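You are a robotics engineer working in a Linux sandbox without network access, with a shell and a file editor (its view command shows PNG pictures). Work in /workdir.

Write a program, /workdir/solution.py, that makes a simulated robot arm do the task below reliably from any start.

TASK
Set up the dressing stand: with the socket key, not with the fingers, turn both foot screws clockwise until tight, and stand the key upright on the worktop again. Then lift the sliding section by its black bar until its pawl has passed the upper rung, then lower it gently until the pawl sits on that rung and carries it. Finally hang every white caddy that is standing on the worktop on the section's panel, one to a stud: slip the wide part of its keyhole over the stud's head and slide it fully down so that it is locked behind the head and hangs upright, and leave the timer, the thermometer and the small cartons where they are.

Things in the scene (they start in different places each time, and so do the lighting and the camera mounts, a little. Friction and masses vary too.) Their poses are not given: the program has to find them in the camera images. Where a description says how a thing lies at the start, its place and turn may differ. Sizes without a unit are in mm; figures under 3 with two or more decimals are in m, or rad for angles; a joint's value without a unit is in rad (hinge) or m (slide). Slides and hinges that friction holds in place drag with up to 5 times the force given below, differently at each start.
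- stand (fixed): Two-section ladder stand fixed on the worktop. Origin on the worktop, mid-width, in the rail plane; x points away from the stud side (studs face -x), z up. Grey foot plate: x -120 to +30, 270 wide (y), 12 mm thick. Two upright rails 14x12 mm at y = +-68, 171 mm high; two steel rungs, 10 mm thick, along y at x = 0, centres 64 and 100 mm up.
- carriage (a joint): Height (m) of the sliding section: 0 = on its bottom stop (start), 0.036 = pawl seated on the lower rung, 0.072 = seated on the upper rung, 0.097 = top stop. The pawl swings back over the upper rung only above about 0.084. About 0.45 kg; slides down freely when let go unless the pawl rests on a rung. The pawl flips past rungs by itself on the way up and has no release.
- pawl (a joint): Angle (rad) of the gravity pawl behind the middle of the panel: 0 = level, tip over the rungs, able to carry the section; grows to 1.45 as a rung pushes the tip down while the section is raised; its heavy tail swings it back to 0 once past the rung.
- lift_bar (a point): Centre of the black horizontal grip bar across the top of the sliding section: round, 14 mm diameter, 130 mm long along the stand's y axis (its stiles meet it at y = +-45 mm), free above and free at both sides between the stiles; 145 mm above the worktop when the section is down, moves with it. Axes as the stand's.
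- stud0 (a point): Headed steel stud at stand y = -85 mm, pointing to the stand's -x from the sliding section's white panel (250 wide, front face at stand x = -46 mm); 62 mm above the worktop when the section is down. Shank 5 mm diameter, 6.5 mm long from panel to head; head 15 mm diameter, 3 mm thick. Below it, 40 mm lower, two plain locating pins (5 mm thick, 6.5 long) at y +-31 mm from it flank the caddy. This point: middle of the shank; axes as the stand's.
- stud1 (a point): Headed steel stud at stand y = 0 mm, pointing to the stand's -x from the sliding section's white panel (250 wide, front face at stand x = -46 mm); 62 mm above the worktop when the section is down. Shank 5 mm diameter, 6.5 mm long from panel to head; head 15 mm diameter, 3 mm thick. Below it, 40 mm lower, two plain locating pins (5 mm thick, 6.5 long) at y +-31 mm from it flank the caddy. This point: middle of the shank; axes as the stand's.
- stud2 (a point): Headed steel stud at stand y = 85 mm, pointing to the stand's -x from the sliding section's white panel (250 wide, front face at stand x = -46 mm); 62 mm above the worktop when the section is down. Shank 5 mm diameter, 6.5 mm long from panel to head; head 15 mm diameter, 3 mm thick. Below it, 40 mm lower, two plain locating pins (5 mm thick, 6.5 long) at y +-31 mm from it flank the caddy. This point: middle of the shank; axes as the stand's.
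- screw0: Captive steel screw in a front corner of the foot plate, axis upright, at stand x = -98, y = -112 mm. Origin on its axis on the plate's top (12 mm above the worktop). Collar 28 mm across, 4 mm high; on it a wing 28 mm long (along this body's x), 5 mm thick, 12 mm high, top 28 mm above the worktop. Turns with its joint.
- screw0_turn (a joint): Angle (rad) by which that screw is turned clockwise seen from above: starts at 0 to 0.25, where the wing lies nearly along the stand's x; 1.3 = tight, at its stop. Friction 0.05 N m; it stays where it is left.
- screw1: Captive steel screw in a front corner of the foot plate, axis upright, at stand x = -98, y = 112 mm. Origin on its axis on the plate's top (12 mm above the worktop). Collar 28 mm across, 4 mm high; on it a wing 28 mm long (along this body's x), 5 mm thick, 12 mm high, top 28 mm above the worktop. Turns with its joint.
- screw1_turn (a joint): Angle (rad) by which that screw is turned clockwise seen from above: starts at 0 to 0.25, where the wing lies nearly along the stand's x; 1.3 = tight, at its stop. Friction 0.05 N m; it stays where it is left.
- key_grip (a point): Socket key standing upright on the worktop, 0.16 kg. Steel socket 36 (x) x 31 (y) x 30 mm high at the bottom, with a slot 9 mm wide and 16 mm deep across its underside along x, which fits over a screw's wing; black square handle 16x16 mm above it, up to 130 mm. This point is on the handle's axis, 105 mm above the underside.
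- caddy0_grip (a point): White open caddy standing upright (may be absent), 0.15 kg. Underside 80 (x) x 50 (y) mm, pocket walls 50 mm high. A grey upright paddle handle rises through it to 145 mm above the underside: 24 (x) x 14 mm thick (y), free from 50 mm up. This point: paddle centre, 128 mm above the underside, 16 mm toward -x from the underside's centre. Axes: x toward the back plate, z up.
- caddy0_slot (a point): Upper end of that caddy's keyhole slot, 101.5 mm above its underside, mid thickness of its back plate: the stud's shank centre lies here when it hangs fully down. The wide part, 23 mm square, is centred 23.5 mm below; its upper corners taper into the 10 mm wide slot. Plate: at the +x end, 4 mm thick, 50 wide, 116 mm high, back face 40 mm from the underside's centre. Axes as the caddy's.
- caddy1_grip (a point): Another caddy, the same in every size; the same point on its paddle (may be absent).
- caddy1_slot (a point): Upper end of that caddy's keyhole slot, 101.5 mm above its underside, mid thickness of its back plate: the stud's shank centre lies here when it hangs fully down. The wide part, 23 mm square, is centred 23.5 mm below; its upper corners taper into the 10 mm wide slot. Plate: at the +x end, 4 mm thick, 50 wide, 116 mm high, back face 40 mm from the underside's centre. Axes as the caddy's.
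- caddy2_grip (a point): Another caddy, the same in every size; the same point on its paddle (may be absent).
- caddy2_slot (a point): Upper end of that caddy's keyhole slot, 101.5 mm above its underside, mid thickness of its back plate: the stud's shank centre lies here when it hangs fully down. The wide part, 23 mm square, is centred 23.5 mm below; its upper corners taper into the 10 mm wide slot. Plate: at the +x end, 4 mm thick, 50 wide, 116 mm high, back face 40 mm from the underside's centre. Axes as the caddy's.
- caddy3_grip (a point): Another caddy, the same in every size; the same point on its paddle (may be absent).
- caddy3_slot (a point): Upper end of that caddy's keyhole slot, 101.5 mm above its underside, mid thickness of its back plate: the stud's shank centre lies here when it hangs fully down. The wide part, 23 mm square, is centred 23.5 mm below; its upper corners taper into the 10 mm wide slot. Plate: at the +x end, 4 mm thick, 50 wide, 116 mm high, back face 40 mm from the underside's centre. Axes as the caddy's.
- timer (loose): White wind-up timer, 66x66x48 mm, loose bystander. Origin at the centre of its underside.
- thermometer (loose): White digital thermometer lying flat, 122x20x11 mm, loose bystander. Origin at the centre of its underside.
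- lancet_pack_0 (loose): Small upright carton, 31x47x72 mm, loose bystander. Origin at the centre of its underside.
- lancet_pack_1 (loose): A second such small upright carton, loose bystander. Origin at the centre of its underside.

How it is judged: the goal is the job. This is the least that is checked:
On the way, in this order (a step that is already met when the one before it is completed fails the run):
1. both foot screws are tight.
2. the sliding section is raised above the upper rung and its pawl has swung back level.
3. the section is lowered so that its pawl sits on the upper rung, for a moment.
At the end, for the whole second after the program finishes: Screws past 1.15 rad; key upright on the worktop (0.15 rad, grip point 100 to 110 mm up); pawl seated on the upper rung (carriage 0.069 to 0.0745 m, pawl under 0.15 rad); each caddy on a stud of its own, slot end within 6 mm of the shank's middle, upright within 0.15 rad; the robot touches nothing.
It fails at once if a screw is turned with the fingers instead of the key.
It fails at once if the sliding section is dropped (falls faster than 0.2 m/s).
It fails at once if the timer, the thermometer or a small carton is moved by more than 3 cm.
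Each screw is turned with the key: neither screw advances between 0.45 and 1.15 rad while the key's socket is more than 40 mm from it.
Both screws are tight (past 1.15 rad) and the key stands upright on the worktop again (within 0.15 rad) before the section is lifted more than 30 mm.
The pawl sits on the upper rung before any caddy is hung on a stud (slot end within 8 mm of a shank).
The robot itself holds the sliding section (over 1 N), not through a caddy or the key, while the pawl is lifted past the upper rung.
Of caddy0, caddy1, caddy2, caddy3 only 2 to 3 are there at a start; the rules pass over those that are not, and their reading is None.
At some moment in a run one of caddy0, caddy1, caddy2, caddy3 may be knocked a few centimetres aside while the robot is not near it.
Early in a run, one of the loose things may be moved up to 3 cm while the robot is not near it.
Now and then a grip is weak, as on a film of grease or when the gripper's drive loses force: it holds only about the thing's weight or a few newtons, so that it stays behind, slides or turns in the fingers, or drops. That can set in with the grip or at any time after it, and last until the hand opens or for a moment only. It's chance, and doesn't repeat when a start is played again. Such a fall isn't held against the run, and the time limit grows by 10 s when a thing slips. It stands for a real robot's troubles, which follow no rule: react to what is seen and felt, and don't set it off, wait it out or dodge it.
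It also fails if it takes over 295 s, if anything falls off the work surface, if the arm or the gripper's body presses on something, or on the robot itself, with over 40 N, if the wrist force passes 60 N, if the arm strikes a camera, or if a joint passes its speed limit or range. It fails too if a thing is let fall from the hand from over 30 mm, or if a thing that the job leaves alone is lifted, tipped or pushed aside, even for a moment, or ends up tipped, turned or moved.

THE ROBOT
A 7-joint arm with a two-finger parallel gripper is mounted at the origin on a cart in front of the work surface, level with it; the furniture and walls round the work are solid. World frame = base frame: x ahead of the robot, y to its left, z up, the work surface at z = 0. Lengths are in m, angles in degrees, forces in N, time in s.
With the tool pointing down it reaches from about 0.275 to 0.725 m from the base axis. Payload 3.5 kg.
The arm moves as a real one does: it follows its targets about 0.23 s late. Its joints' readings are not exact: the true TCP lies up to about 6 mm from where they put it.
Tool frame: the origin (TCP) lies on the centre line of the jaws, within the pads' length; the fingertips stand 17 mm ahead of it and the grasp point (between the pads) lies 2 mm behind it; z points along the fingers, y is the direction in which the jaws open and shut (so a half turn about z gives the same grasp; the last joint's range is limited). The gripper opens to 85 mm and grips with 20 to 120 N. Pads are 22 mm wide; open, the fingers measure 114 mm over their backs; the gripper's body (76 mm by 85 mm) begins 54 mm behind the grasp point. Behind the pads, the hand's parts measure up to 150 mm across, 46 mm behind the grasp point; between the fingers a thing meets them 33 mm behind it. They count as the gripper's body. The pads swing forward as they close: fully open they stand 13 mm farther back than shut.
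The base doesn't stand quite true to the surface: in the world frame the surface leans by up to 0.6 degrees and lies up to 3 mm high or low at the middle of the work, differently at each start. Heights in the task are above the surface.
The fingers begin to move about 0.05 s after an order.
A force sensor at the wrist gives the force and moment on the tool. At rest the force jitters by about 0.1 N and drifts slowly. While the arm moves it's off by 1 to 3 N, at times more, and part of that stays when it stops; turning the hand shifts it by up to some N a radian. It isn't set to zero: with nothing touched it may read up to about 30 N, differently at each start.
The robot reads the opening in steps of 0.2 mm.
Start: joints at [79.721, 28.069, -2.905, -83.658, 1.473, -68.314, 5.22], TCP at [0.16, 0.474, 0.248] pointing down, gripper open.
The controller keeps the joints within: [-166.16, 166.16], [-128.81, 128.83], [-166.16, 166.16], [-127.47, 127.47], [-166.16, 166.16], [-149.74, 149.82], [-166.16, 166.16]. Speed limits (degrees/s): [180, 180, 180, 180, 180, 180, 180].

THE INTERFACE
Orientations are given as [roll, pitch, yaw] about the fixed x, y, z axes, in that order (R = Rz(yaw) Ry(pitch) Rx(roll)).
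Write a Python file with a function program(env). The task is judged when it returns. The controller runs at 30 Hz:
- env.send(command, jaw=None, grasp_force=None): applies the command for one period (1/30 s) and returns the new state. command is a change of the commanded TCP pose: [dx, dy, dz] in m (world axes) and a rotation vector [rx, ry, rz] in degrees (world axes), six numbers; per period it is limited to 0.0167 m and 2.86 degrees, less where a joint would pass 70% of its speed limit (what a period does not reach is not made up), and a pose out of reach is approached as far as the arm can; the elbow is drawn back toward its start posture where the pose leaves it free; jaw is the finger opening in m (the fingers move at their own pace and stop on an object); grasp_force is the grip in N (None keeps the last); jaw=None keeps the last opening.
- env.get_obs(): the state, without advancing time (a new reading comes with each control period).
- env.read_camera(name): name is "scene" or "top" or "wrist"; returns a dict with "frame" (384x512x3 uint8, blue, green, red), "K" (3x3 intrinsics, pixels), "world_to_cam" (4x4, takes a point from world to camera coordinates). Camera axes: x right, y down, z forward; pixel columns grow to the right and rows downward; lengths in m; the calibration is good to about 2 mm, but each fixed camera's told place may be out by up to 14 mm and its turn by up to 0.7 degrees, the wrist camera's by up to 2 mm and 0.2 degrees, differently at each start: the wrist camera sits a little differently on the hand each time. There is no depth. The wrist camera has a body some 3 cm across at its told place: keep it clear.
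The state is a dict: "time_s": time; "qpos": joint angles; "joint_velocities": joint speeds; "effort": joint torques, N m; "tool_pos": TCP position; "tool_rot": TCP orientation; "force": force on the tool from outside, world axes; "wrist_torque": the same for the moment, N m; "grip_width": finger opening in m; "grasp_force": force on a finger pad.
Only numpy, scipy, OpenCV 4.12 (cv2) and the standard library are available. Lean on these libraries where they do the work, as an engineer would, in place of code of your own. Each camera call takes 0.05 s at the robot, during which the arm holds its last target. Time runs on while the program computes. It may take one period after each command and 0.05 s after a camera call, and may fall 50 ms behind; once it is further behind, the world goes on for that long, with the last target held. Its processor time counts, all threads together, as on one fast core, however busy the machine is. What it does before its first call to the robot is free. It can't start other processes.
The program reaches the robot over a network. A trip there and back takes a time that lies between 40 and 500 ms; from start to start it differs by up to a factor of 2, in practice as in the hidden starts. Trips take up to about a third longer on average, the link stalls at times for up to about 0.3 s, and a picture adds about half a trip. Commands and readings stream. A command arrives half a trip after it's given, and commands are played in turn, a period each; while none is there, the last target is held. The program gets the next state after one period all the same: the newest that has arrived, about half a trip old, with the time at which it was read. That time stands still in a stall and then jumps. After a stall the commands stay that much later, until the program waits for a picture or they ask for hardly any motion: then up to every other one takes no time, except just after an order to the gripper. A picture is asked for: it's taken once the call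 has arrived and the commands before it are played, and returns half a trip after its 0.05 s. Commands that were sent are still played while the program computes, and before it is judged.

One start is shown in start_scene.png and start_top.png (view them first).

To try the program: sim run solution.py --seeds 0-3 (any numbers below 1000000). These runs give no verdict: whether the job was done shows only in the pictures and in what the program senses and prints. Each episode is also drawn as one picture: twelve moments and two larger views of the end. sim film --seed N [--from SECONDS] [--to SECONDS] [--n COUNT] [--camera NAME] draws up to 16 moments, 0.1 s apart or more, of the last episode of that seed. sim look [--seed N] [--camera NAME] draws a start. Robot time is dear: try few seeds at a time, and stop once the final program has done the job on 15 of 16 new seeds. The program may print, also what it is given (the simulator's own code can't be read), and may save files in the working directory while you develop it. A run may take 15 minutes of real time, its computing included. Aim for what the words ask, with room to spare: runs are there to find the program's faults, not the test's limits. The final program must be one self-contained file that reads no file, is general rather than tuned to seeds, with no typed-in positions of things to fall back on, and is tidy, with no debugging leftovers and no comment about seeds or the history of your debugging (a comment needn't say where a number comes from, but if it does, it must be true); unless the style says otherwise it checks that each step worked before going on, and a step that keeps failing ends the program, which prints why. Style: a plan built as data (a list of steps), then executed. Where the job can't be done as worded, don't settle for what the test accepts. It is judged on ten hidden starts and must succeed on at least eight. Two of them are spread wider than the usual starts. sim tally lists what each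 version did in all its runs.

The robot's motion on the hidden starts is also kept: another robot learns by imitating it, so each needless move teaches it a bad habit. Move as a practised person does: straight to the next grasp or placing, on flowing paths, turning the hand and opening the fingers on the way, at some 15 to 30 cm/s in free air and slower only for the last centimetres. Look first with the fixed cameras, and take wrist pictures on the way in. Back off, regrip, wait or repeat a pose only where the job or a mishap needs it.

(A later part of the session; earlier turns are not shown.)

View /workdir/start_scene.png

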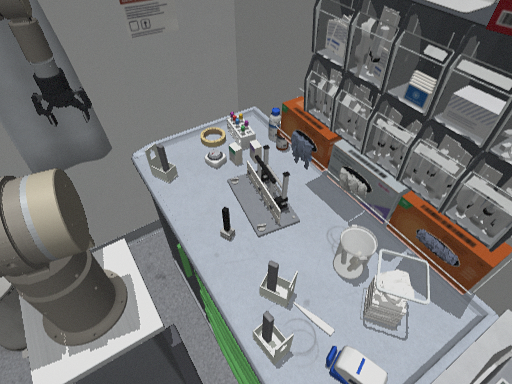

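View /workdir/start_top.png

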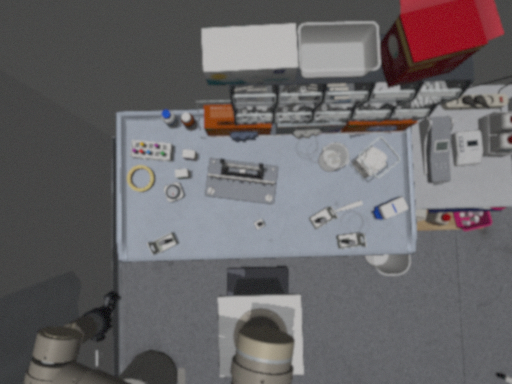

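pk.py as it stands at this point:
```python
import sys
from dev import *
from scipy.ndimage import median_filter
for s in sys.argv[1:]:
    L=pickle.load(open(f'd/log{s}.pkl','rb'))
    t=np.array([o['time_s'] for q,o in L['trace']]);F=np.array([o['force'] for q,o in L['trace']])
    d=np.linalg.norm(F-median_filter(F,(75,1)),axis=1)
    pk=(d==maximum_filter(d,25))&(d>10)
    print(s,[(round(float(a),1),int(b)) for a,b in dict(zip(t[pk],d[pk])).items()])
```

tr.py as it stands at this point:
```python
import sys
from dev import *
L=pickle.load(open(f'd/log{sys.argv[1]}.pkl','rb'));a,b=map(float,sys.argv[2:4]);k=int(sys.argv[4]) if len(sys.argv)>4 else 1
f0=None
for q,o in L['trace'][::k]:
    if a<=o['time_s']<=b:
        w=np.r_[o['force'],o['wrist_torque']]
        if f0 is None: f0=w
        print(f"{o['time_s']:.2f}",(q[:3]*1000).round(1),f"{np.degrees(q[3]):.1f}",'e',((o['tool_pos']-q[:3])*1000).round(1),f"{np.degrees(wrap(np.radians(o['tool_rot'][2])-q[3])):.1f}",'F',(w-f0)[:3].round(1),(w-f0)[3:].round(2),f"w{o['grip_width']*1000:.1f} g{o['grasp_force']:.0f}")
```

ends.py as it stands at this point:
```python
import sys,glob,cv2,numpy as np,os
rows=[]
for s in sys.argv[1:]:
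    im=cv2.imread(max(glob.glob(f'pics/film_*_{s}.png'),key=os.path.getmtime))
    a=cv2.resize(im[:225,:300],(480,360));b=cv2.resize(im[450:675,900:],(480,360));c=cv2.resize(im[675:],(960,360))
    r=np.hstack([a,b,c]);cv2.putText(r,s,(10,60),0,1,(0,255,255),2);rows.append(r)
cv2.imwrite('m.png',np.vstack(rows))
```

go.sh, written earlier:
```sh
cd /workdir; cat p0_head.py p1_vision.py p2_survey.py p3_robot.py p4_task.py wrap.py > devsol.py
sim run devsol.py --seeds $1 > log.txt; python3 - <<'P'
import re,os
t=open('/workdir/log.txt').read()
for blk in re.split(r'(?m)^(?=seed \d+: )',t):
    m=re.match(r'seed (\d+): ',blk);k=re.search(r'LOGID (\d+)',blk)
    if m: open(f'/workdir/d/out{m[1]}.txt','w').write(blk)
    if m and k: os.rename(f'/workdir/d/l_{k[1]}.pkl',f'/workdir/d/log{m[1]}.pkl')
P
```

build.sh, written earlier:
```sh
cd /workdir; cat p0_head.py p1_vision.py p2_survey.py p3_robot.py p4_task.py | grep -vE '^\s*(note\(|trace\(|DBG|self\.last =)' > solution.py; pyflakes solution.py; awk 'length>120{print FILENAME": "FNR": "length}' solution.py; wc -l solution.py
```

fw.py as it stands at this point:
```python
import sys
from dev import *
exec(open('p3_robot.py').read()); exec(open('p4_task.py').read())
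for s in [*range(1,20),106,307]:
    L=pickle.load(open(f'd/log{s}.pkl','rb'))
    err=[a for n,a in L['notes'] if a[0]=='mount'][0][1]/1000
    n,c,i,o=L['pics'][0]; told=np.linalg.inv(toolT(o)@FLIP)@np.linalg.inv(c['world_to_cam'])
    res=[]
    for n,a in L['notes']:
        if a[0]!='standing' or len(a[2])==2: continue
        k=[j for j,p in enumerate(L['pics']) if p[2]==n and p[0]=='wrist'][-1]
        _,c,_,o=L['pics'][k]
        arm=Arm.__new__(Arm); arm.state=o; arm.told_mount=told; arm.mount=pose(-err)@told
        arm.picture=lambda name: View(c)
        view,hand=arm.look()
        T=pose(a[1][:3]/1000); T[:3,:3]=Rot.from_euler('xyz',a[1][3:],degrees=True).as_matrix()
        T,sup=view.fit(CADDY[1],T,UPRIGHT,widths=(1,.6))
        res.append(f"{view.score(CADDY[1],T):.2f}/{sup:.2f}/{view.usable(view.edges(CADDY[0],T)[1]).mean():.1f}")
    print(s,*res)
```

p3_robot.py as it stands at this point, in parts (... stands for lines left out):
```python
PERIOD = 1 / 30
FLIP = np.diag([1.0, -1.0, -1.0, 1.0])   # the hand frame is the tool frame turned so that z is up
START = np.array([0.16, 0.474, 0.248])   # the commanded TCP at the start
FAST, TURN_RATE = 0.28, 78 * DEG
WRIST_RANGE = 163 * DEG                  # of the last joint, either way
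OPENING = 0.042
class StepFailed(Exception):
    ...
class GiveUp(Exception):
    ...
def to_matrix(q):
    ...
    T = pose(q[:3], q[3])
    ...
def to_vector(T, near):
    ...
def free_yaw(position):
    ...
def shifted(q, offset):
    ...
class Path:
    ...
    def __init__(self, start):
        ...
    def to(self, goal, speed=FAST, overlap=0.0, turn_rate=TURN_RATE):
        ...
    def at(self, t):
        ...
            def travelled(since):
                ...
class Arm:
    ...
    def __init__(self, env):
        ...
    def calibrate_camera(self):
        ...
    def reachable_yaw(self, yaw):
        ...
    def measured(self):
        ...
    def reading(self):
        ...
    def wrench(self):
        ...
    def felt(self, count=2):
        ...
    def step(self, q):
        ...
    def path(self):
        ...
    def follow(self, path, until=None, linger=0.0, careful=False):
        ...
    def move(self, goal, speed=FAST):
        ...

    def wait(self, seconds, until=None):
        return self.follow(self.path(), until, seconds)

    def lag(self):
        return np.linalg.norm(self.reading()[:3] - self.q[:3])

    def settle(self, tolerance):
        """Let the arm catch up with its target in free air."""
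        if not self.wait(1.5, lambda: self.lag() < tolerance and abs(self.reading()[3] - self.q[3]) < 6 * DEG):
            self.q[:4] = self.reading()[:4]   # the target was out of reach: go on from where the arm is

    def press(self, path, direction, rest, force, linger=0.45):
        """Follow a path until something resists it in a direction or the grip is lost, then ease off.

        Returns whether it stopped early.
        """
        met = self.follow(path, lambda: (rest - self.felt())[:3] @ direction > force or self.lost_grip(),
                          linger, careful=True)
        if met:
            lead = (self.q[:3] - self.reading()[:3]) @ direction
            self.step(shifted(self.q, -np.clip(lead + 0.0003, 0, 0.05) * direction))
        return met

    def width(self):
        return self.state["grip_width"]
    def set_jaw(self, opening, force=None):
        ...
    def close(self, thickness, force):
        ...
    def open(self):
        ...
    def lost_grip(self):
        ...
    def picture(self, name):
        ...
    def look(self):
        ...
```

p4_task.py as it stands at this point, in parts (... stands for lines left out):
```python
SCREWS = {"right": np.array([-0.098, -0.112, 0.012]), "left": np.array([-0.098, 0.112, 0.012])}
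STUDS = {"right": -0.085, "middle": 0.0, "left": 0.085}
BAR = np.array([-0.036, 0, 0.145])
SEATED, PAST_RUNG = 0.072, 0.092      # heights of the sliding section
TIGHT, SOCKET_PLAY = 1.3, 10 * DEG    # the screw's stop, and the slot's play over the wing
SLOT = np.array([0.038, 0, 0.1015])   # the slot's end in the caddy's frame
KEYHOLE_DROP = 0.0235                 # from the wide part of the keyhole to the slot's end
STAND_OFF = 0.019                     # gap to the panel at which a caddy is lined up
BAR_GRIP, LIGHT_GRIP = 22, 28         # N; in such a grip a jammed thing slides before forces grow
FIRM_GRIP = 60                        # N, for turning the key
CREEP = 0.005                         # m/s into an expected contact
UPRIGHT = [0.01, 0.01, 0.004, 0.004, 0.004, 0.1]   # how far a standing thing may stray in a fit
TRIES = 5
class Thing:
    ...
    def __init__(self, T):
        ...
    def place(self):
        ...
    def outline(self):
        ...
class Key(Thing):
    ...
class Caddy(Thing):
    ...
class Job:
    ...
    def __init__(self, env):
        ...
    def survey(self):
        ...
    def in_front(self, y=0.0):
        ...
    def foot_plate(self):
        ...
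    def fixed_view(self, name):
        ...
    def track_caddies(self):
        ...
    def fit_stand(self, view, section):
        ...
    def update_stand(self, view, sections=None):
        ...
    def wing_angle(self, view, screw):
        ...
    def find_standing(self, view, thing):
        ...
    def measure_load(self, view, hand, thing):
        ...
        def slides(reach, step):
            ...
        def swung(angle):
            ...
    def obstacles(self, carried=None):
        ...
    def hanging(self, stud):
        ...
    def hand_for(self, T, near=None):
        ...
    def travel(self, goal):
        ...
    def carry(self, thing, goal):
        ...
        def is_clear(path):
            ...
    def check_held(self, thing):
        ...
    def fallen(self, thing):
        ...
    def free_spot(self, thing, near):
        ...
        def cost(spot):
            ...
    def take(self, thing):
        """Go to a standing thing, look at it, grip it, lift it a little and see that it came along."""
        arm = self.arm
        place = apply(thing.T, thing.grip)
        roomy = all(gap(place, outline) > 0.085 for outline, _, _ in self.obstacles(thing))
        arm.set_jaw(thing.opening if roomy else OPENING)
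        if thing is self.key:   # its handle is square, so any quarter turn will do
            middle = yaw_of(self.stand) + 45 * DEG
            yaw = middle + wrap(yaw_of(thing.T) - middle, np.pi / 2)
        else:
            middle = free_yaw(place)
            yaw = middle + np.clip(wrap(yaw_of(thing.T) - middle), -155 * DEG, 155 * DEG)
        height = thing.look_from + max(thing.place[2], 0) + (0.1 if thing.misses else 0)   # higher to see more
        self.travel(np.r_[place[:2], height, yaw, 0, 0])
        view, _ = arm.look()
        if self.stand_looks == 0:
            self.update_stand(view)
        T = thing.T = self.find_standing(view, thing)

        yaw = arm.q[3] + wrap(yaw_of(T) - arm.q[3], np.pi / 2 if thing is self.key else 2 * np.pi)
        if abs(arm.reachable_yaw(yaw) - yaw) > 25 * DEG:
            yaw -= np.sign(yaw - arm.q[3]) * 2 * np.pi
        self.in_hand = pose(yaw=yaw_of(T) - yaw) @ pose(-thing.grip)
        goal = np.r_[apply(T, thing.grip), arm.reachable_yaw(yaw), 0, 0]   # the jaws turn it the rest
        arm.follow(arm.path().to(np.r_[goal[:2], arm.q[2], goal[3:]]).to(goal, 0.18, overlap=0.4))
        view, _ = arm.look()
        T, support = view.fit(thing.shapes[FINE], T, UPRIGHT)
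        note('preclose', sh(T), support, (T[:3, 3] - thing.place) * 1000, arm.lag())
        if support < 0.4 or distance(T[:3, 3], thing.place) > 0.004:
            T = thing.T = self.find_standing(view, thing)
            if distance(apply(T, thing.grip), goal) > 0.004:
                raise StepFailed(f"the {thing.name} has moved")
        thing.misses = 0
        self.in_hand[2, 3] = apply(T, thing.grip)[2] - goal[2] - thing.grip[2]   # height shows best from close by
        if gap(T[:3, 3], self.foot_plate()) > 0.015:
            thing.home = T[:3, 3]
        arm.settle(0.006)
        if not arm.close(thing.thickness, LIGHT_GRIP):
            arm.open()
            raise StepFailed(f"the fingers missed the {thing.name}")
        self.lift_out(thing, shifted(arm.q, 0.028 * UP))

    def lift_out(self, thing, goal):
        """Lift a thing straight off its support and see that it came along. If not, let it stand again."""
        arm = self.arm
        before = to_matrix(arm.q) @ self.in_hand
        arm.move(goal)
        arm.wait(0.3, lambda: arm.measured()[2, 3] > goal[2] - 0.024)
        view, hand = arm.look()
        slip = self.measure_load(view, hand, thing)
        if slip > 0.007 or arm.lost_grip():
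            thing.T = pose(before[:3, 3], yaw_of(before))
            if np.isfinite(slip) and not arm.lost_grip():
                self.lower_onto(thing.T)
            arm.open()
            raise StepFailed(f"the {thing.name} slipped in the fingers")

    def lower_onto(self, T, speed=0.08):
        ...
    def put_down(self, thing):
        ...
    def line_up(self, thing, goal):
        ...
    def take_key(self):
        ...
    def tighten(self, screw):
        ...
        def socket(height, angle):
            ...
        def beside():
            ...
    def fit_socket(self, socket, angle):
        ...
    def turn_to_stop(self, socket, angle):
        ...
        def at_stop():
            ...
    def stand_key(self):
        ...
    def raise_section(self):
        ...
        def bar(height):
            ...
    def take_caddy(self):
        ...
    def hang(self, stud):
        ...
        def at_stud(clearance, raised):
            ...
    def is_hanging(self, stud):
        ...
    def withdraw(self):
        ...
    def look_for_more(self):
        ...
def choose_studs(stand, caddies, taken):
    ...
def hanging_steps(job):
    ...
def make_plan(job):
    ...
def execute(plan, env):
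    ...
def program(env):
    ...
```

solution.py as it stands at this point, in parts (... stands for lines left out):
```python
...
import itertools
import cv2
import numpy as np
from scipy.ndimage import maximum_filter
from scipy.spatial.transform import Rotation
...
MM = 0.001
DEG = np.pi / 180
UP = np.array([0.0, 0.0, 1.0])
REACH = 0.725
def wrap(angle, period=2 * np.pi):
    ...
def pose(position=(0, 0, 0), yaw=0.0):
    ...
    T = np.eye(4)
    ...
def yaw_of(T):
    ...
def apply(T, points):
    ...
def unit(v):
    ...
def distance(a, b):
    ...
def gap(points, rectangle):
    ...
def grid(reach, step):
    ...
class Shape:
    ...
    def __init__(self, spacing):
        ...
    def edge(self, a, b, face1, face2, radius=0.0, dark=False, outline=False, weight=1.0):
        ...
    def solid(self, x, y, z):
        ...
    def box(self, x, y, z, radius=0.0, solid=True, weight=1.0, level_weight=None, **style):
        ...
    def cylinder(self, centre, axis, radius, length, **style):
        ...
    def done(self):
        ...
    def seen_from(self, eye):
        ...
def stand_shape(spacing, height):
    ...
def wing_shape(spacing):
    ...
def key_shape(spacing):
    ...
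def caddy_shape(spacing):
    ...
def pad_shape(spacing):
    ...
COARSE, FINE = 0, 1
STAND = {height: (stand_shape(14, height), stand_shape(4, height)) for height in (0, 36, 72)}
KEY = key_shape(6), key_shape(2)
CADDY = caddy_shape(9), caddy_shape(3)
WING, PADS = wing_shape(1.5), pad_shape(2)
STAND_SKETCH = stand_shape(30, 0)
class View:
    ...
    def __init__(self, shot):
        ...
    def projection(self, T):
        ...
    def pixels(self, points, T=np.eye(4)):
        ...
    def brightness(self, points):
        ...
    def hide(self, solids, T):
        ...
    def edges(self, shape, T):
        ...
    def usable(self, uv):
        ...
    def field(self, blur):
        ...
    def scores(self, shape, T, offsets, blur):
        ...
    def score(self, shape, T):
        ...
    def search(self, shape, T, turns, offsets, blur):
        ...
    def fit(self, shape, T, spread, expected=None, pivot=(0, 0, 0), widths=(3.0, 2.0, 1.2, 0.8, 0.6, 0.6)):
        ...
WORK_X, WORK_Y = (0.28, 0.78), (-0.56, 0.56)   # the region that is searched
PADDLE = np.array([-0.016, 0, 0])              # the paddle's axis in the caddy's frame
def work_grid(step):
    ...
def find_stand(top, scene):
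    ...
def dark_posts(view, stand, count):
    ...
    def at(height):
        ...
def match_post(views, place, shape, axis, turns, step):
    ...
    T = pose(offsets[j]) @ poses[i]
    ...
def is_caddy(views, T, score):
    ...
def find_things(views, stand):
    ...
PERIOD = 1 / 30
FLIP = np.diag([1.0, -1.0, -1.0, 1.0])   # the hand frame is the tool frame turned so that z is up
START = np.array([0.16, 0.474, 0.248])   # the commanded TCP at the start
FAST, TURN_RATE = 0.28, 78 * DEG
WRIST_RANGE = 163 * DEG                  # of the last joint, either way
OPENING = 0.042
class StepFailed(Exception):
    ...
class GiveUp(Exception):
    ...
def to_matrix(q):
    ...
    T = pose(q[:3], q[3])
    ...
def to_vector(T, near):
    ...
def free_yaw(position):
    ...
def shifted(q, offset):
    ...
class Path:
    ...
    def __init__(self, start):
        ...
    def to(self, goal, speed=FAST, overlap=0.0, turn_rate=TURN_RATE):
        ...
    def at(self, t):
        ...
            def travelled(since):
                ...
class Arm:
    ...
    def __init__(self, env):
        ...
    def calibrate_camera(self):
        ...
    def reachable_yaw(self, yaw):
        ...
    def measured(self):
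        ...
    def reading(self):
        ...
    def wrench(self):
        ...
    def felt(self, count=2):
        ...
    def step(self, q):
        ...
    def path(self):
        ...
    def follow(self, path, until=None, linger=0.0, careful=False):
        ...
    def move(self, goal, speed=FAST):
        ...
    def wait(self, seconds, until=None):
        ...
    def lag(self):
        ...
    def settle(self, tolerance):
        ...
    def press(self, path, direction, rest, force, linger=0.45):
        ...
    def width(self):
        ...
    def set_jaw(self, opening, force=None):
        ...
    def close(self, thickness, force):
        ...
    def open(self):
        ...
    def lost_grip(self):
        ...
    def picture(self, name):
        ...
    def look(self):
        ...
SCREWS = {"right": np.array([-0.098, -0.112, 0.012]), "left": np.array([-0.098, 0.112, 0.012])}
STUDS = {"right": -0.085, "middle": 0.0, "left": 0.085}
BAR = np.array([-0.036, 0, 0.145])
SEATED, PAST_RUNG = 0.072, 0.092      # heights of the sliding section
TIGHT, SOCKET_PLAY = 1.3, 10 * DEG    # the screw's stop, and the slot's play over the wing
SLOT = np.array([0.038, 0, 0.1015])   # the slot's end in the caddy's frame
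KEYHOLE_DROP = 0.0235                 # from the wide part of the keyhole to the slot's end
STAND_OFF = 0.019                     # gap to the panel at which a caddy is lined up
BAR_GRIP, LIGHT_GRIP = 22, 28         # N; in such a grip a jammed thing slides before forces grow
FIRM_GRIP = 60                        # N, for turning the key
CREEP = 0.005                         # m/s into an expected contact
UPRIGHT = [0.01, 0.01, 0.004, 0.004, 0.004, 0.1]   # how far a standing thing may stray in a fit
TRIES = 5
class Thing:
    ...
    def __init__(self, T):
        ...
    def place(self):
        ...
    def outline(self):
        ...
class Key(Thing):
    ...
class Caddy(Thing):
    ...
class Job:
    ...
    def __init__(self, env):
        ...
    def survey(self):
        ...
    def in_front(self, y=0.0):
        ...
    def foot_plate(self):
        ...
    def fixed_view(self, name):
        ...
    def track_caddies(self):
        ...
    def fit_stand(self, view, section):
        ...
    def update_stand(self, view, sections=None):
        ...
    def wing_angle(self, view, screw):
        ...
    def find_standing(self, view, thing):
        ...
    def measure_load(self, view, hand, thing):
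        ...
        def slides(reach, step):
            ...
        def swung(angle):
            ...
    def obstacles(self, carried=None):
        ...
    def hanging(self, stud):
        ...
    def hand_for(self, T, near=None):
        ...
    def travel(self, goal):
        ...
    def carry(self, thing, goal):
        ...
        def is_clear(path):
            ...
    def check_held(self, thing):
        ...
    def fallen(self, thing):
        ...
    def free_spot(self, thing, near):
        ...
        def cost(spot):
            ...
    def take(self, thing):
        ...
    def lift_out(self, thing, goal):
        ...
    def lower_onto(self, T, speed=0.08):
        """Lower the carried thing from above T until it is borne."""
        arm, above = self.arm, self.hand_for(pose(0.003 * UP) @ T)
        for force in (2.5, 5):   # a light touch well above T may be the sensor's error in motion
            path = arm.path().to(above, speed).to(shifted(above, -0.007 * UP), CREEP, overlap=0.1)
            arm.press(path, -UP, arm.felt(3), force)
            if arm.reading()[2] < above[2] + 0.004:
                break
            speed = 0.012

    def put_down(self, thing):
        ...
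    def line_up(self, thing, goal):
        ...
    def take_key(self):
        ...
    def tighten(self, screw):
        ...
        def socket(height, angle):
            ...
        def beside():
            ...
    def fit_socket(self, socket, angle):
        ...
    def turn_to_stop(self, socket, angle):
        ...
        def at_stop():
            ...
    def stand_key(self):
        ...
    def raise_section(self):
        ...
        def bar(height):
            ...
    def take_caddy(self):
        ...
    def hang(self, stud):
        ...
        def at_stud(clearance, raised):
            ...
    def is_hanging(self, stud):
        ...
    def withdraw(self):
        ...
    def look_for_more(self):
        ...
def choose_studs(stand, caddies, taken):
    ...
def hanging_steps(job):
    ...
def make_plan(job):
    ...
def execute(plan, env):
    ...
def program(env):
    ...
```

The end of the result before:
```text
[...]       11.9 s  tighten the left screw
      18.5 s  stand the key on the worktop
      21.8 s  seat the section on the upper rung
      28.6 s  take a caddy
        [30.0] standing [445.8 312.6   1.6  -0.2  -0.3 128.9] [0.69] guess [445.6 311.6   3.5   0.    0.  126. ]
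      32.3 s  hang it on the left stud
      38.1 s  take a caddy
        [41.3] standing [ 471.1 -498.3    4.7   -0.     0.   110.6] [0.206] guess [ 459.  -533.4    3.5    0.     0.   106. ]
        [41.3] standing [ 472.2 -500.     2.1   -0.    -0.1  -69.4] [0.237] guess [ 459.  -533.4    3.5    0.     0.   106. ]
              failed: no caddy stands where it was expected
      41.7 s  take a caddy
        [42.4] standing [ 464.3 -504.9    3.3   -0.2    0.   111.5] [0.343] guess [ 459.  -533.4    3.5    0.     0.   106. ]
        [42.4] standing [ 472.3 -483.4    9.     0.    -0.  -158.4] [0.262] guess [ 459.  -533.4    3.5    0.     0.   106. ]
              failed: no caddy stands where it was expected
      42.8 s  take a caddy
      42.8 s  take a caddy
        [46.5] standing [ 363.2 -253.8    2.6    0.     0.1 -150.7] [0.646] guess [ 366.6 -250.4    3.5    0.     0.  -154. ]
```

```bash
cd /workdir && tail -8 d/out307.txt | cut -c1-200; sim film --seed 307 --from 42.5 --to 51 --n 16 --camera scene; cp $(ls -t pics/part_*_307.png | head -1) m.png
```

View /workdir/m.png

```text
      42.8 s  take a caddy
      42.8 s  take a caddy
        [46.5] standing [ 363.2 -253.8    2.6    0.     0.1 -150.7] [0.646] guess [ 366.6 -250.4    3.5    0.     0.  -154. ]
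        [47.5] preclose [ 363.2 -253.1    1.2   -0.    -0.1 -150.5] 0.897 [ 0.016  0.685 -1.413] 0.007
        [49.6] closed 0.014 32.181
        [50.0] load [  14.6   -0.1 -108.8   -0.1    0.     0.1] [0.478 0.715] [0.513 0.915] was [  16.     0.  -121.5    0.     0.     0. ]
seed 307 drawn, picture: /workdir/pics/film_82_307.png
1 run
picture: /workdir/pics/part_4_307.png
```

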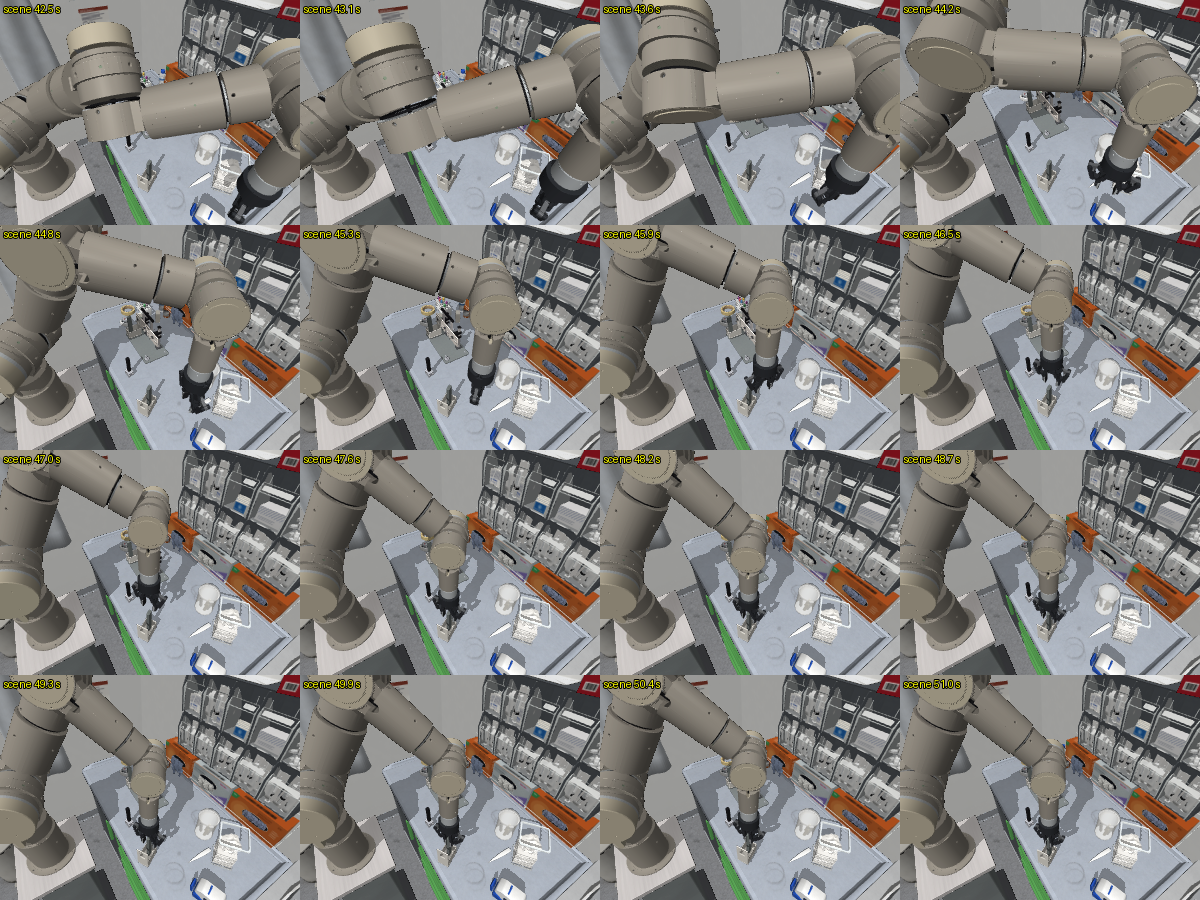

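```bash
cd /workdir && python3 - <<'P'
import pickle,numpy as np
from scipy.optimize import least_squares
np.set_printoptions(precision=3,suppress=True)
X=[]
for s in [*range(4,20),106,307]:
    L=pickle.load(open(f'd/log{s}.pkl','rb')); tr=L['trace']
    Q=np.array([o['qpos'] for q,o in tr]);P=np.array([o['tool_pos'] for q,o in tr]);V=np.array([o['joint_velocities'] for q,o in tr])
    i=np.abs(Q[:,3]).argmin()
    print(s,Q[i,3].round(1),np.hypot(*P[i,:2]).round(3),P[i,2].round(3),'maxelbow',Q[:,3].min().round(),np.abs(V).max(0).round(),np.abs(Q).max(0).round())
    X.append(np.c_[Q[:,3],np.hypot(P[:,0],P[:,1]),P[:,2]][::10])
X=np.vstack(X)
r=least_squares(lambda p:np.sqrt(p[0]**2+p[1]**2+2*p[0]*p[1]*np.cos(np.radians(X[:,0])))-np.hypot(X[:,1],X[:,2]+p[2]),[.42,.31,.03]);print(r.x,r.fun.std())
P
```

```text
4 -56.8 0.627 0.255 maxelbow -107.0 [43. 25. 28. 48. 20. 38. 79.] [ 80.  49.  32. 107.  19.  82. 133.]
5 -52.1 0.645 0.251 maxelbow -98.0 [39. 32. 22. 62. 14. 34. 97.] [ 80.  51.  29.  98.  13.  84. 120.]
6 -54.2 0.631 0.261 maxelbow -101.0 [42. 20. 26. 33. 20. 34. 85.] [ 80.  54.  26. 101.  17.  84. 162.]
7 -59.3 0.601 0.252 maxelbow -107.0 [47. 30. 24. 51. 18. 43. 84.] [ 80.  50.  21. 107.  14.  81. 118.]
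8 -67.2 0.586 0.253 maxelbow -110.0 [44. 24. 26. 42. 16. 39. 96.] [ 80.  46.  25. 110.  18.  76. 126.]
9 -58.1 0.621 0.253 maxelbow -103.0 [43. 27. 26. 52. 18. 35. 93.] [ 80.  50.  28. 103.  17.  81. 108.]
10 -59.6 0.618 0.251 maxelbow -102.0 [38. 22. 27. 45. 18. 39. 98.] [ 80.  52.  16. 102.  11.  80.  69.]
11 -71.1 0.564 0.26 maxelbow -112.0 [53. 26. 25. 50. 17. 38. 88.] [ 80.  45.  26. 112.  18.  78. 118.]
12 -64.2 0.629 0.207 maxelbow -112.0 [38. 28. 27. 52. 19. 40. 68.] [ 80.  49.  34. 112.  22.  76. 153.]
13 -52.0 0.648 0.233 maxelbow -105.0 [44. 31. 23. 62. 14. 43. 99.] [ 80.  51.  15. 105.  12.  84. 116.]
14 -53.7 0.642 0.25 maxelbow -105.0 [45. 28. 23. 55. 14. 35. 80.] [ 80.  52.  18. 105.  11.  82.  96.]
15 -64.4 0.6 0.247 maxelbow -106.0 [46. 26. 22. 51. 13. 35. 97.] [ 80.  51.  19. 106.  12.  77. 108.]
16 -54.4 0.641 0.248 maxelbow -105.0 [38. 29. 28. 46. 21. 41. 97.] [ 80.  50.  19. 105.  13.  83.  77.]
17 -51.5 0.647 0.256 maxelbow -101.0 [41. 32. 23. 63. 14. 35. 95.] [ 80.  52.  27. 101.  13.  84. 128.]
18 -70.9 0.547 0.262 maxelbow -111.0 [51. 23. 24. 43. 17. 37. 98.] [ 80.  44.  23. 111.  13.  75.  88.]
19 -51.8 0.648 0.252 maxelbow -102.0 [39. 32. 19. 63. 15. 33. 98.] [ 80.  51.  18. 102.  11.  84. 100.]
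106 -63.7 0.62 0.185 maxelbow -113.0 [49. 25. 27. 43. 21. 40. 86.] [ 80.  49.  22. 113.  14.  77. 111.]
307 -24.7 0.735 0.205 maxelbow -113.0 [54. 40. 54. 82. 58. 50. 81.] [ 80.  61.  47. 113.  40. 101. 144.]
[0.386 0.386 0.046] 0.01749908982438762
```

```bash
cd /workdir && python3 - <<'P'
def rep(a,b,n=1):
    global s
    assert s.count(a)==n,(a,s.count(a))
    s=s.replace(a,b)
s=open('p3_robot.py').read()
i=s.index('    def settle'); j=s.index('    def press')
s=s[:i]+'''    def settle(self, tolerance):
        """Let the arm catch up with its target in free air."""
        def there():
            return self.lag() < tolerance and abs(self.reading()[3] - self.q[3]) < 6 * DEG

        target = self.q.copy()
        for aim_again in (True, False):
            if self.wait(1.2, there):
                return
            self.q[:4] = self.reading()[:4]   # the controller has dropped motion that it could not make
            if aim_again:
                self.move(target, 0.05)

'''+s[j:]
open('p3_robot.py','w').write(s)
s=open('p4_task.py').read()
rep('''        self.travel(np.r_[place[:2], height, yaw, 0, 0])
''','''        reach = REACH - 0.02 - 0.6 * max(height - 0.2, 0)   # it is shorter higher up
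        self.travel(np.r_[place[:2] * min(reach / np.hypot(*place[:2]), 1), height, yaw, 0, 0])
''')
rep('''        before = to_matrix(arm.q) @ self.in_hand
        arm.move(goal)''','''        start = to_matrix(arm.q)
        expected = start @ self.in_hand
        arm.move(goal)''')
rep('''            thing.T = pose(before[:3, 3], yaw_of(before))
''','''            support = max(expected[2, 3], (start @ self.in_hand)[2, 3])   # it cannot have slipped upward
            thing.T = pose(np.r_[expected[:2, 3], support], yaw_of(expected))
''')
open('p4_task.py','w').write(s)
P
bash build.sh; cp wrap.py wrap0.py; cat >> wrap.py <<'P'
_survey, _carry = Job.survey, Job.carry
def survey(self):
    _survey(self); self.caddies.insert(1, Caddy(pose((0.45, -0.52, 0), 106*DEG)))
Job.survey = survey
ONCE=[]
def carry(self, thing, goal):
    if thing is not self.key and self.hung and not ONCE:
        ONCE.append(1); self.arm.move(shifted(self.arm.q, [0.02, 0.02, -0.012])); self.arm.settle(0.003)
        raise self.fallen(thing)
    _carry(self, thing, goal)
Job.carry = carry
P
bash go.sh 307; mv wrap0.py wrap.py; sed -n '1,2p;/hang it on the left/,$p' d/out307.txt | cut -c1-170
```

```text
1377 solution.py
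seed 307: ran (64.29 s, 1.91 s of it while the program computed)
  peaks (forces smoothed over 0.04 s; joint_speed as a share of its limit): {'wrist_N': 33.16, 'joint_speed': 0.46}
      33.0 s  hang it on the left stud
        [32.8] carry 1.0 2.209
        [35.6] load [  17.2   -0.3 -118.    -0.3   -0.8    0.3] [0.75 0.73] [0.844 0.844] was [  17.2    0.  -117.7   -0.1   -0.8    0.2]
        [35.6] stand [606.8  86.8   3.5   0.5  -0.1  -3. ] [0.861 0.861] [3.458 3.458]
        [38.2] down 1.0 [-2.035 -0.253  5.852  0.005  0.091  0.009] [-0.958 -0.172 -1.5  ]
        [38.4] hung [-2.9 -0.6 -2.6  0.1 -2.5 -0. ] 0.873
      38.9 s  take a caddy
        [42.0] standing [ 463.1 -501.2    2.2    0.     0.   111. ] [0.218] guess [ 459.  -533.4    3.7    0.     0.   106. ]
        [42.0] standing [ 465.5 -502.     5.8    0.1    0.2  -68.2] [0.384] guess [ 459.  -533.4    3.7    0.     0.   106. ]
              failed: no caddy stands where it was expected
      42.4 s  take a caddy
        [43.3] standing [ 464.  -499.6    3.6   -0.     0.   111.4] [0.317] guess [ 459.  -533.4    3.7    0.     0.   106. ]
        [43.3] standing [ 467.2 -507.4    1.7    0.    -0.1  -68.6] [0.426] guess [ 459.  -533.4    3.7    0.     0.   106. ]
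        [47.1] preclose [ 467.3 -507.8    2.6    0.    -0.1  -68. ] 0.107 [ 0.065 -0.405  0.938] 0.009
        [47.1] standing [ 474.9 -519.6    2.1    0.    -0.2  -67.8] [0.267] guess [ 467.2 -507.4    1.7    0.    -0.1  -68.6]
        [47.1] standing [ 474.9 -519.6    1.    -0.1    0.1  111.7] [0.302] guess [ 467.2 -507.4    1.7    0.    -0.1  -68.6]
              failed: no caddy stands where it was expected
      47.5 s  take a caddy
      47.5 s  take a caddy
        [49.4] standing [ 363.1 -253.3    0.6   -0.    -0.1 -150.5] [0.699] guess [ 366.6 -250.4    3.7    0.     0.  -154. ]
        [50.4] preclose [ 363.1 -253.3    1.5   -0.    -0.2 -150.6] 0.929 [-0.058  0.029  0.913] 0.006
        [51.0] closed 0.014 28.118
        [51.4] load [  15.9    0.1 -119.2   -0.    -0.     0.1] [0.754 0.734] [0.876 0.876] was [  16.     0.  -119.1    0.     0.     0. ]
      51.6 s  hang it on the right stud
              failed: the caddy fell out of the hand
      52.5 s  hang it on the right stud
        [53.1] standing [ 392.6 -231.7    0.7   -0.1   -0.  -149.2] [0.746] guess [ 381.5 -234.8    3.5    0.     0.  -150.4]
        [54.1] preclose [ 392.4 -231.6    1.    -0.1   -0.1 -149.1] 0.903 [-0.144  0.097  0.316] 0.006
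        [54.7] closed 0.014 27.966
        [55.1] load [  16.2    0.1 -119.9   -0.    -0.1    0.1] [0.734 0.715] [0.885 0.885] was [  16.     0.  -119.7    0.     0.     0. ]
        [55.1] carry 0.0 2.411
        [58.1] load [  15.9   -0.2 -121.    -0.2   -0.     0.2] [0.763 0.743] [0.858 0.858] was [  16.2    0.1 -119.9   -0.    -0.1    0.1]
        [58.1] stand [606.6  85.8   3.7   0.5  -0.1  -3.1] [0.731 0.727] [3.718 3.711]
        [60.8] down 1.0 [-1.734  0.668  8.047  0.163 -0.048  0.035] [-1.562 -0.176 -1.537]
        [61.0] hung [-2.7 -0.5 -2.5 -0.  -2.5  0.1] 0.874
      61.2 s  withdraw
      62.1 s  look for caddies left standing
        [62.1] more [0.134 0.244 0.291 0.244 0.217 0.208 0.207 0.2   0.189 0.184 0.182 0.18  0.171 0.166 0.165 0.163 0.156 0.153 0.14  0.138]
    Stopped: 2 hung, and no further caddy was found standing.
    LOGID 255165
seed 307 drawn, picture: /workdir/pics/film_83_307.png
1 run
```

```bash
cd /workdir && python3 pk.py 307; sed -e "s/ or len(a\[2\])==2: continue/: continue/; s/T,sup=view.fit(CADDY\[1\],T,UPRIGHT,widths=(1,.6))/S=(KEY if len(a[2])==2 else CADDY)[1]; T=T@pose(yaw=np.pi\/2*np.argmax(a[2])); T,sup=view.fit(S,T,UPRIGHT)/; s/res.append.*/res.append(f\"{'K' if len(a[2])==2 else ''}{view.score(S,T):.2f}\/{sup:.2f}\")/" fw.py > fw2.py; python3 fw2.py
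```

```text
307 [(5.5, 14), (22.2, 35), (29.1, 12), (38.3, 22), (54.9, 12), (60.8, 12)]
1 K0.65/0.78 0.68/0.86 0.70/0.88 0.46/0.49 0.46/0.49 0.45/0.61 0.45/0.61 0.54/0.61
2 K0.65/0.88 0.77/0.92 0.69/0.91 0.63/0.85
3 K0.54/0.71 0.61/0.77 0.55/0.75
4 K0.65/0.83 K0.72/0.93 K0.65/0.89 0.67/0.90 0.73/0.91 0.67/0.89
5 K0.62/0.83 0.70/0.92 0.73/0.93
6 K0.62/0.90 0.65/0.86 0.72/0.93 0.74/0.92
7 K0.59/0.81 0.69/0.89 0.69/0.92
8 K0.60/0.78 0.75/0.89 0.71/0.90 0.74/0.91
9 K0.64/0.85 0.73/0.85 0.72/0.83 0.66/0.78
10 K0.58/0.82 0.73/0.89 0.74/0.90 0.74/0.93
11 K0.56/0.53 K0.61/0.83 0.77/0.92 0.70/0.82 0.64/0.81
12 K0.63/0.77 0.75/0.92 0.66/0.88 0.73/0.95
13 K0.62/0.76 0.67/0.88 0.67/0.84 0.69/0.81
14 K0.60/0.73 0.65/0.78 0.61/0.74
15 K0.56/0.57 0.62/0.68 0.68/0.86
16 K0.63/0.75 K0.72/0.90 K0.64/0.88 0.73/0.95 0.73/0.90 0.68/0.80
17 K0.62/0.78 0.69/0.89 0.73/0.86
18 K0.55/0.74 0.62/0.77 0.59/0.72
19 K0.54/0.52 0.70/0.87 0.50/0.58 0.50/0.58
106 K0.60/0.81 0.70/0.89 0.16/0.19 0.73/0.91
307 K0.60/0.85 0.70/0.90 0.22/0.28 0.35/0.39 0.32/0.37 0.43/0.44 0.27/0.25 0.30/0.25 0.70/0.87 0.75/0.88
```

```bash
cd /workdir && grep -E "spot|touch|stands|preclose" d/out307.txt | head -4 | cut -c1-150; python3 tr.py 307 20.3 22.5 2
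```

```text
        [4.8] preclose [ 414.4 -157.7    2.6   -0.2   -0.1  143.1] 0.866 [-0.934  0.097  0.639] 0.006
        [19.2] spot [377.9 -50.8   2.6  -0.2  -0.4  96.7] [-0.22  -0.15   0.001]
        [22.1] touch [377.8 -51.1   6.7  -0.2  -0.4  96.6] [377.9 -50.8   2.6  -0.2  -0.4  96.7]
        [22.3] stands [377.6 -51.7   3.1  -0.3  -0.5  95.7] 0.879
20.32 [420.5  30.6 153.8] 6.5 e [44.5 81.1  1.4] 0.1 F [0. 0. 0.] [0. 0. 0.] w15.3 g62
20.38 [411.7  14.2 153.8] 6.5 e [44.8 81.2  1.6] 0.1 F [-0.1 -0.3 -1. ] [-0.01 -0.02  0.01] w15.3 g62
20.45 [402.9  -2.3 153.8] 6.5 e [45.  81.2  1.7] 0.1 F [ 0.1 -0.3 -0.8] [-0.02 -0.02  0.  ] w15.3 g62
20.52 [394.1 -18.7 153.7] 6.5 e [45.1 81.1  1.9] 0.1 F [-0.5 -0.2  0.1] [-0.02 -0.01 -0.01] w15.3 g62
20.58 [386.2 -33.5 152.4] 6.5 e [44.3 79.4  3.3] 0.1 F [-0.4 -0.4 -0.2] [-0.01 -0.02  0.01] w15.3 g62
20.65 [380.4 -44.5 150.7] 6.5 e [41.5 73.9  5.1] 0.1 F [-0.7 -0.5 -1.3] [-0.02 -0.01 -0.01] w15.3 g62
20.72 [377.  -50.8 148.9] 6.5 e [36.1 63.6  6.9] 0.1 F [ 0.1 -0.6 -0.2] [-0.01 -0.02 -0.  ] w15.3 g62
20.78 [375.9 -52.9 147.4] 6.5 e [28.7 49.4  8.3] 0.1 F [ 0.3 -0.4 -0.3] [-0.04 -0.   -0.01] w15.3 g62
20.85 [375.8 -53.1 147.2] 6.5 e [20.7 34.3  7.8] -0.0 F [-0.8 -1.3 -1.5] [-0.11  0.01  0.  ] w15.3 g62
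21.12 [375.8 -53.1 146.4] 6.5 e [2.7 3.6 3.3] -0.1 F [-0.1 -0.6 -1.1] [-0.06  0.   -0.01] w15.3 g62
21.19 [375.8 -53.1 142.5] 6.5 e [1.9 2.3 6.7] -0.0 F [-0.1 -0.8 -0.9] [-0.04 -0.01 -0.01] w15.3 g62
21.26 [375.8 -53.1 137.2] 6.5 e [ 1.3  1.5 11.7] -0.0 F [-0.2 -0.7 -1.2] [-0.03 -0.02 -0.  ] w15.3 g62
21.32 [375.8 -53.1 131.9] 6.5 e [ 1.   1.1 16.7] 0.0 F [ 0.1 -0.6 -0.7] [-0.02  0.   -0.  ] w15.3 g62
21.39 [375.9 -53.1 126.5] 6.5 e [ 1.   0.6 21.1] -0.0 F [ 0.4 -0.7 -0.5] [ 0.   -0.03 -0.01] w15.3 g62
21.46 [375.9 -53.1 121.2] 6.5 e [ 0.7 -0.3 23.8] -0.1 F [-0.  -0.7 -0.6] [-0.04 -0.03 -0.01] w15.3 g62
21.52 [375.9 -53.1 115.9] 6.5 e [ 0.1 -0.8 25. ] -0.1 F [-0.4 -1.2 -0.2] [-0.04 -0.02 -0.03] w15.3 g62
21.59 [375.9 -53.  111.4] 6.5 e [-0.3 -0.4 24.4] -0.1 F [ 0.2 -0.3 -0.9] [-0. -0. -0.] w15.3 g62
21.66 [375.9 -53.  110. ] 6.5 e [-0.4 -0.2 20.8] -0.1 F [-0.1 -0.4 -0.7] [-0.01  0.   -0.  ] w15.3 g62
21.73 [375.9 -53.  109.7] 6.5 e [-0.4 -0.2 16.1] -0.1 F [-0.5 -0.7 -0.7] [-0.01 -0.03 -0.01] w15.3 g62
21.79 [375.9 -53.  109.4] 6.5 e [-0.4 -0.2 11.4] -0.1 F [-0.1 -0.8 -1.1] [-0.03 -0.02 -0.01] w15.3 g62
21.86 [375.9 -53.  109.1] 6.5 e [-0.7 -0.2  7.3] -0.1 F [ 0.3 -0.3 -1.3] [-0.03 -0.02 -0.01] w15.3 g62
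21.93 [375.9 -53.  108.7] 6.5 e [-1.  -0.2  4.7] -0.1 F [-0.3 -0.3 -1.1] [-0.03 -0.   -0.01] w15.3 g62
21.99 [375.9 -53.  108.4] 6.5 e [-0.8 -0.2  3.5] -0.1 F [-0.3 -0.5 -1.2] [-0.03 -0.01 -0.01] w15.3 g62
22.06 [375.9 -53.  108.1] 6.5 e [-0.3 -0.3  3.2] -0.1 F [-1.   1.   8.7] [ 0.27  0.52 -0.03] w15.3 g63
22.12 [375.9 -53.  111.6] 6.5 e [-0.  -0.3 -0.4] -0.1 F [-2.5  2.4 21.5] [ 0.62  0.99 -0.03] w15.3 g65
22.19 [375.9 -53.  111.6] 6.5 e [ 0.1 -0.3 -0.4] -0.1 F [-3.7  3.5 30.1] [ 0.92  1.42 -0.04] w15.3 g66
22.26 [375.9 -53.  111.6] 6.5 e [ 0.4 -0.4 -0.5] -0.1 F [-5.4  1.7 16.9] [ 0.38  0.99 -0.01] w15.8 g26
```

```bash
cd /workdir && python3 - <<'P'
s=open('p4_task.py').read()
for a,b in (("self.hand_for(pose(0.003 * UP) @ T)","self.hand_for(pose(0.005 * UP) @ T)"),("shifted(above, -0.007 * UP)","shifted(above, -0.009 * UP)"),("above[2] + 0.004","above[2] + 0.003")):
    assert s.count(a)==1; s=s.replace(a,b)
open('p4_task.py','w').write(s)
P
bash build.sh; sim run solution.py --seeds 400-403 > k1.txt; grep -vE "^ +[0-9.]+ s  |printed|drawn" k1.txt; python3 ends.py 400 401 402 403
```

View /workdir/m.png

```text
1377 solution.py
seed 400: ran (55.66 s, 1.17 s of it while the program computed)
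  peaks (forces smoothed over 0.04 s; joint_speed as a share of its limit): {'wrist_N': 17.17, 'joint_speed': 0.4}
              failed: the caddy slipped in the fingers
    Done.
seed 401: ran (60.33 s, 1.62 s of it while the program computed)
  peaks (forces smoothed over 0.04 s; joint_speed as a share of its limit): {'wrist_N': 23.03, 'joint_speed': 0.54}
              failed: the caddy slipped in the fingers
    Done.
seed 402: ran (47.94 s, 1.87 s of it while the program computed)
  peaks (forces smoothed over 0.04 s; joint_speed as a share of its limit): {'wrist_N': 11.35, 'joint_speed': 0.33}
    Done.
seed 403: ran (58.33 s, 1.64 s of it while the program computed)
  peaks (forces smoothed over 0.04 s; joint_speed as a share of its limit): {'wrist_N': 18.76, 'joint_speed': 0.36}
              failed: the key slipped in the fingers
    Done.
4 run
```

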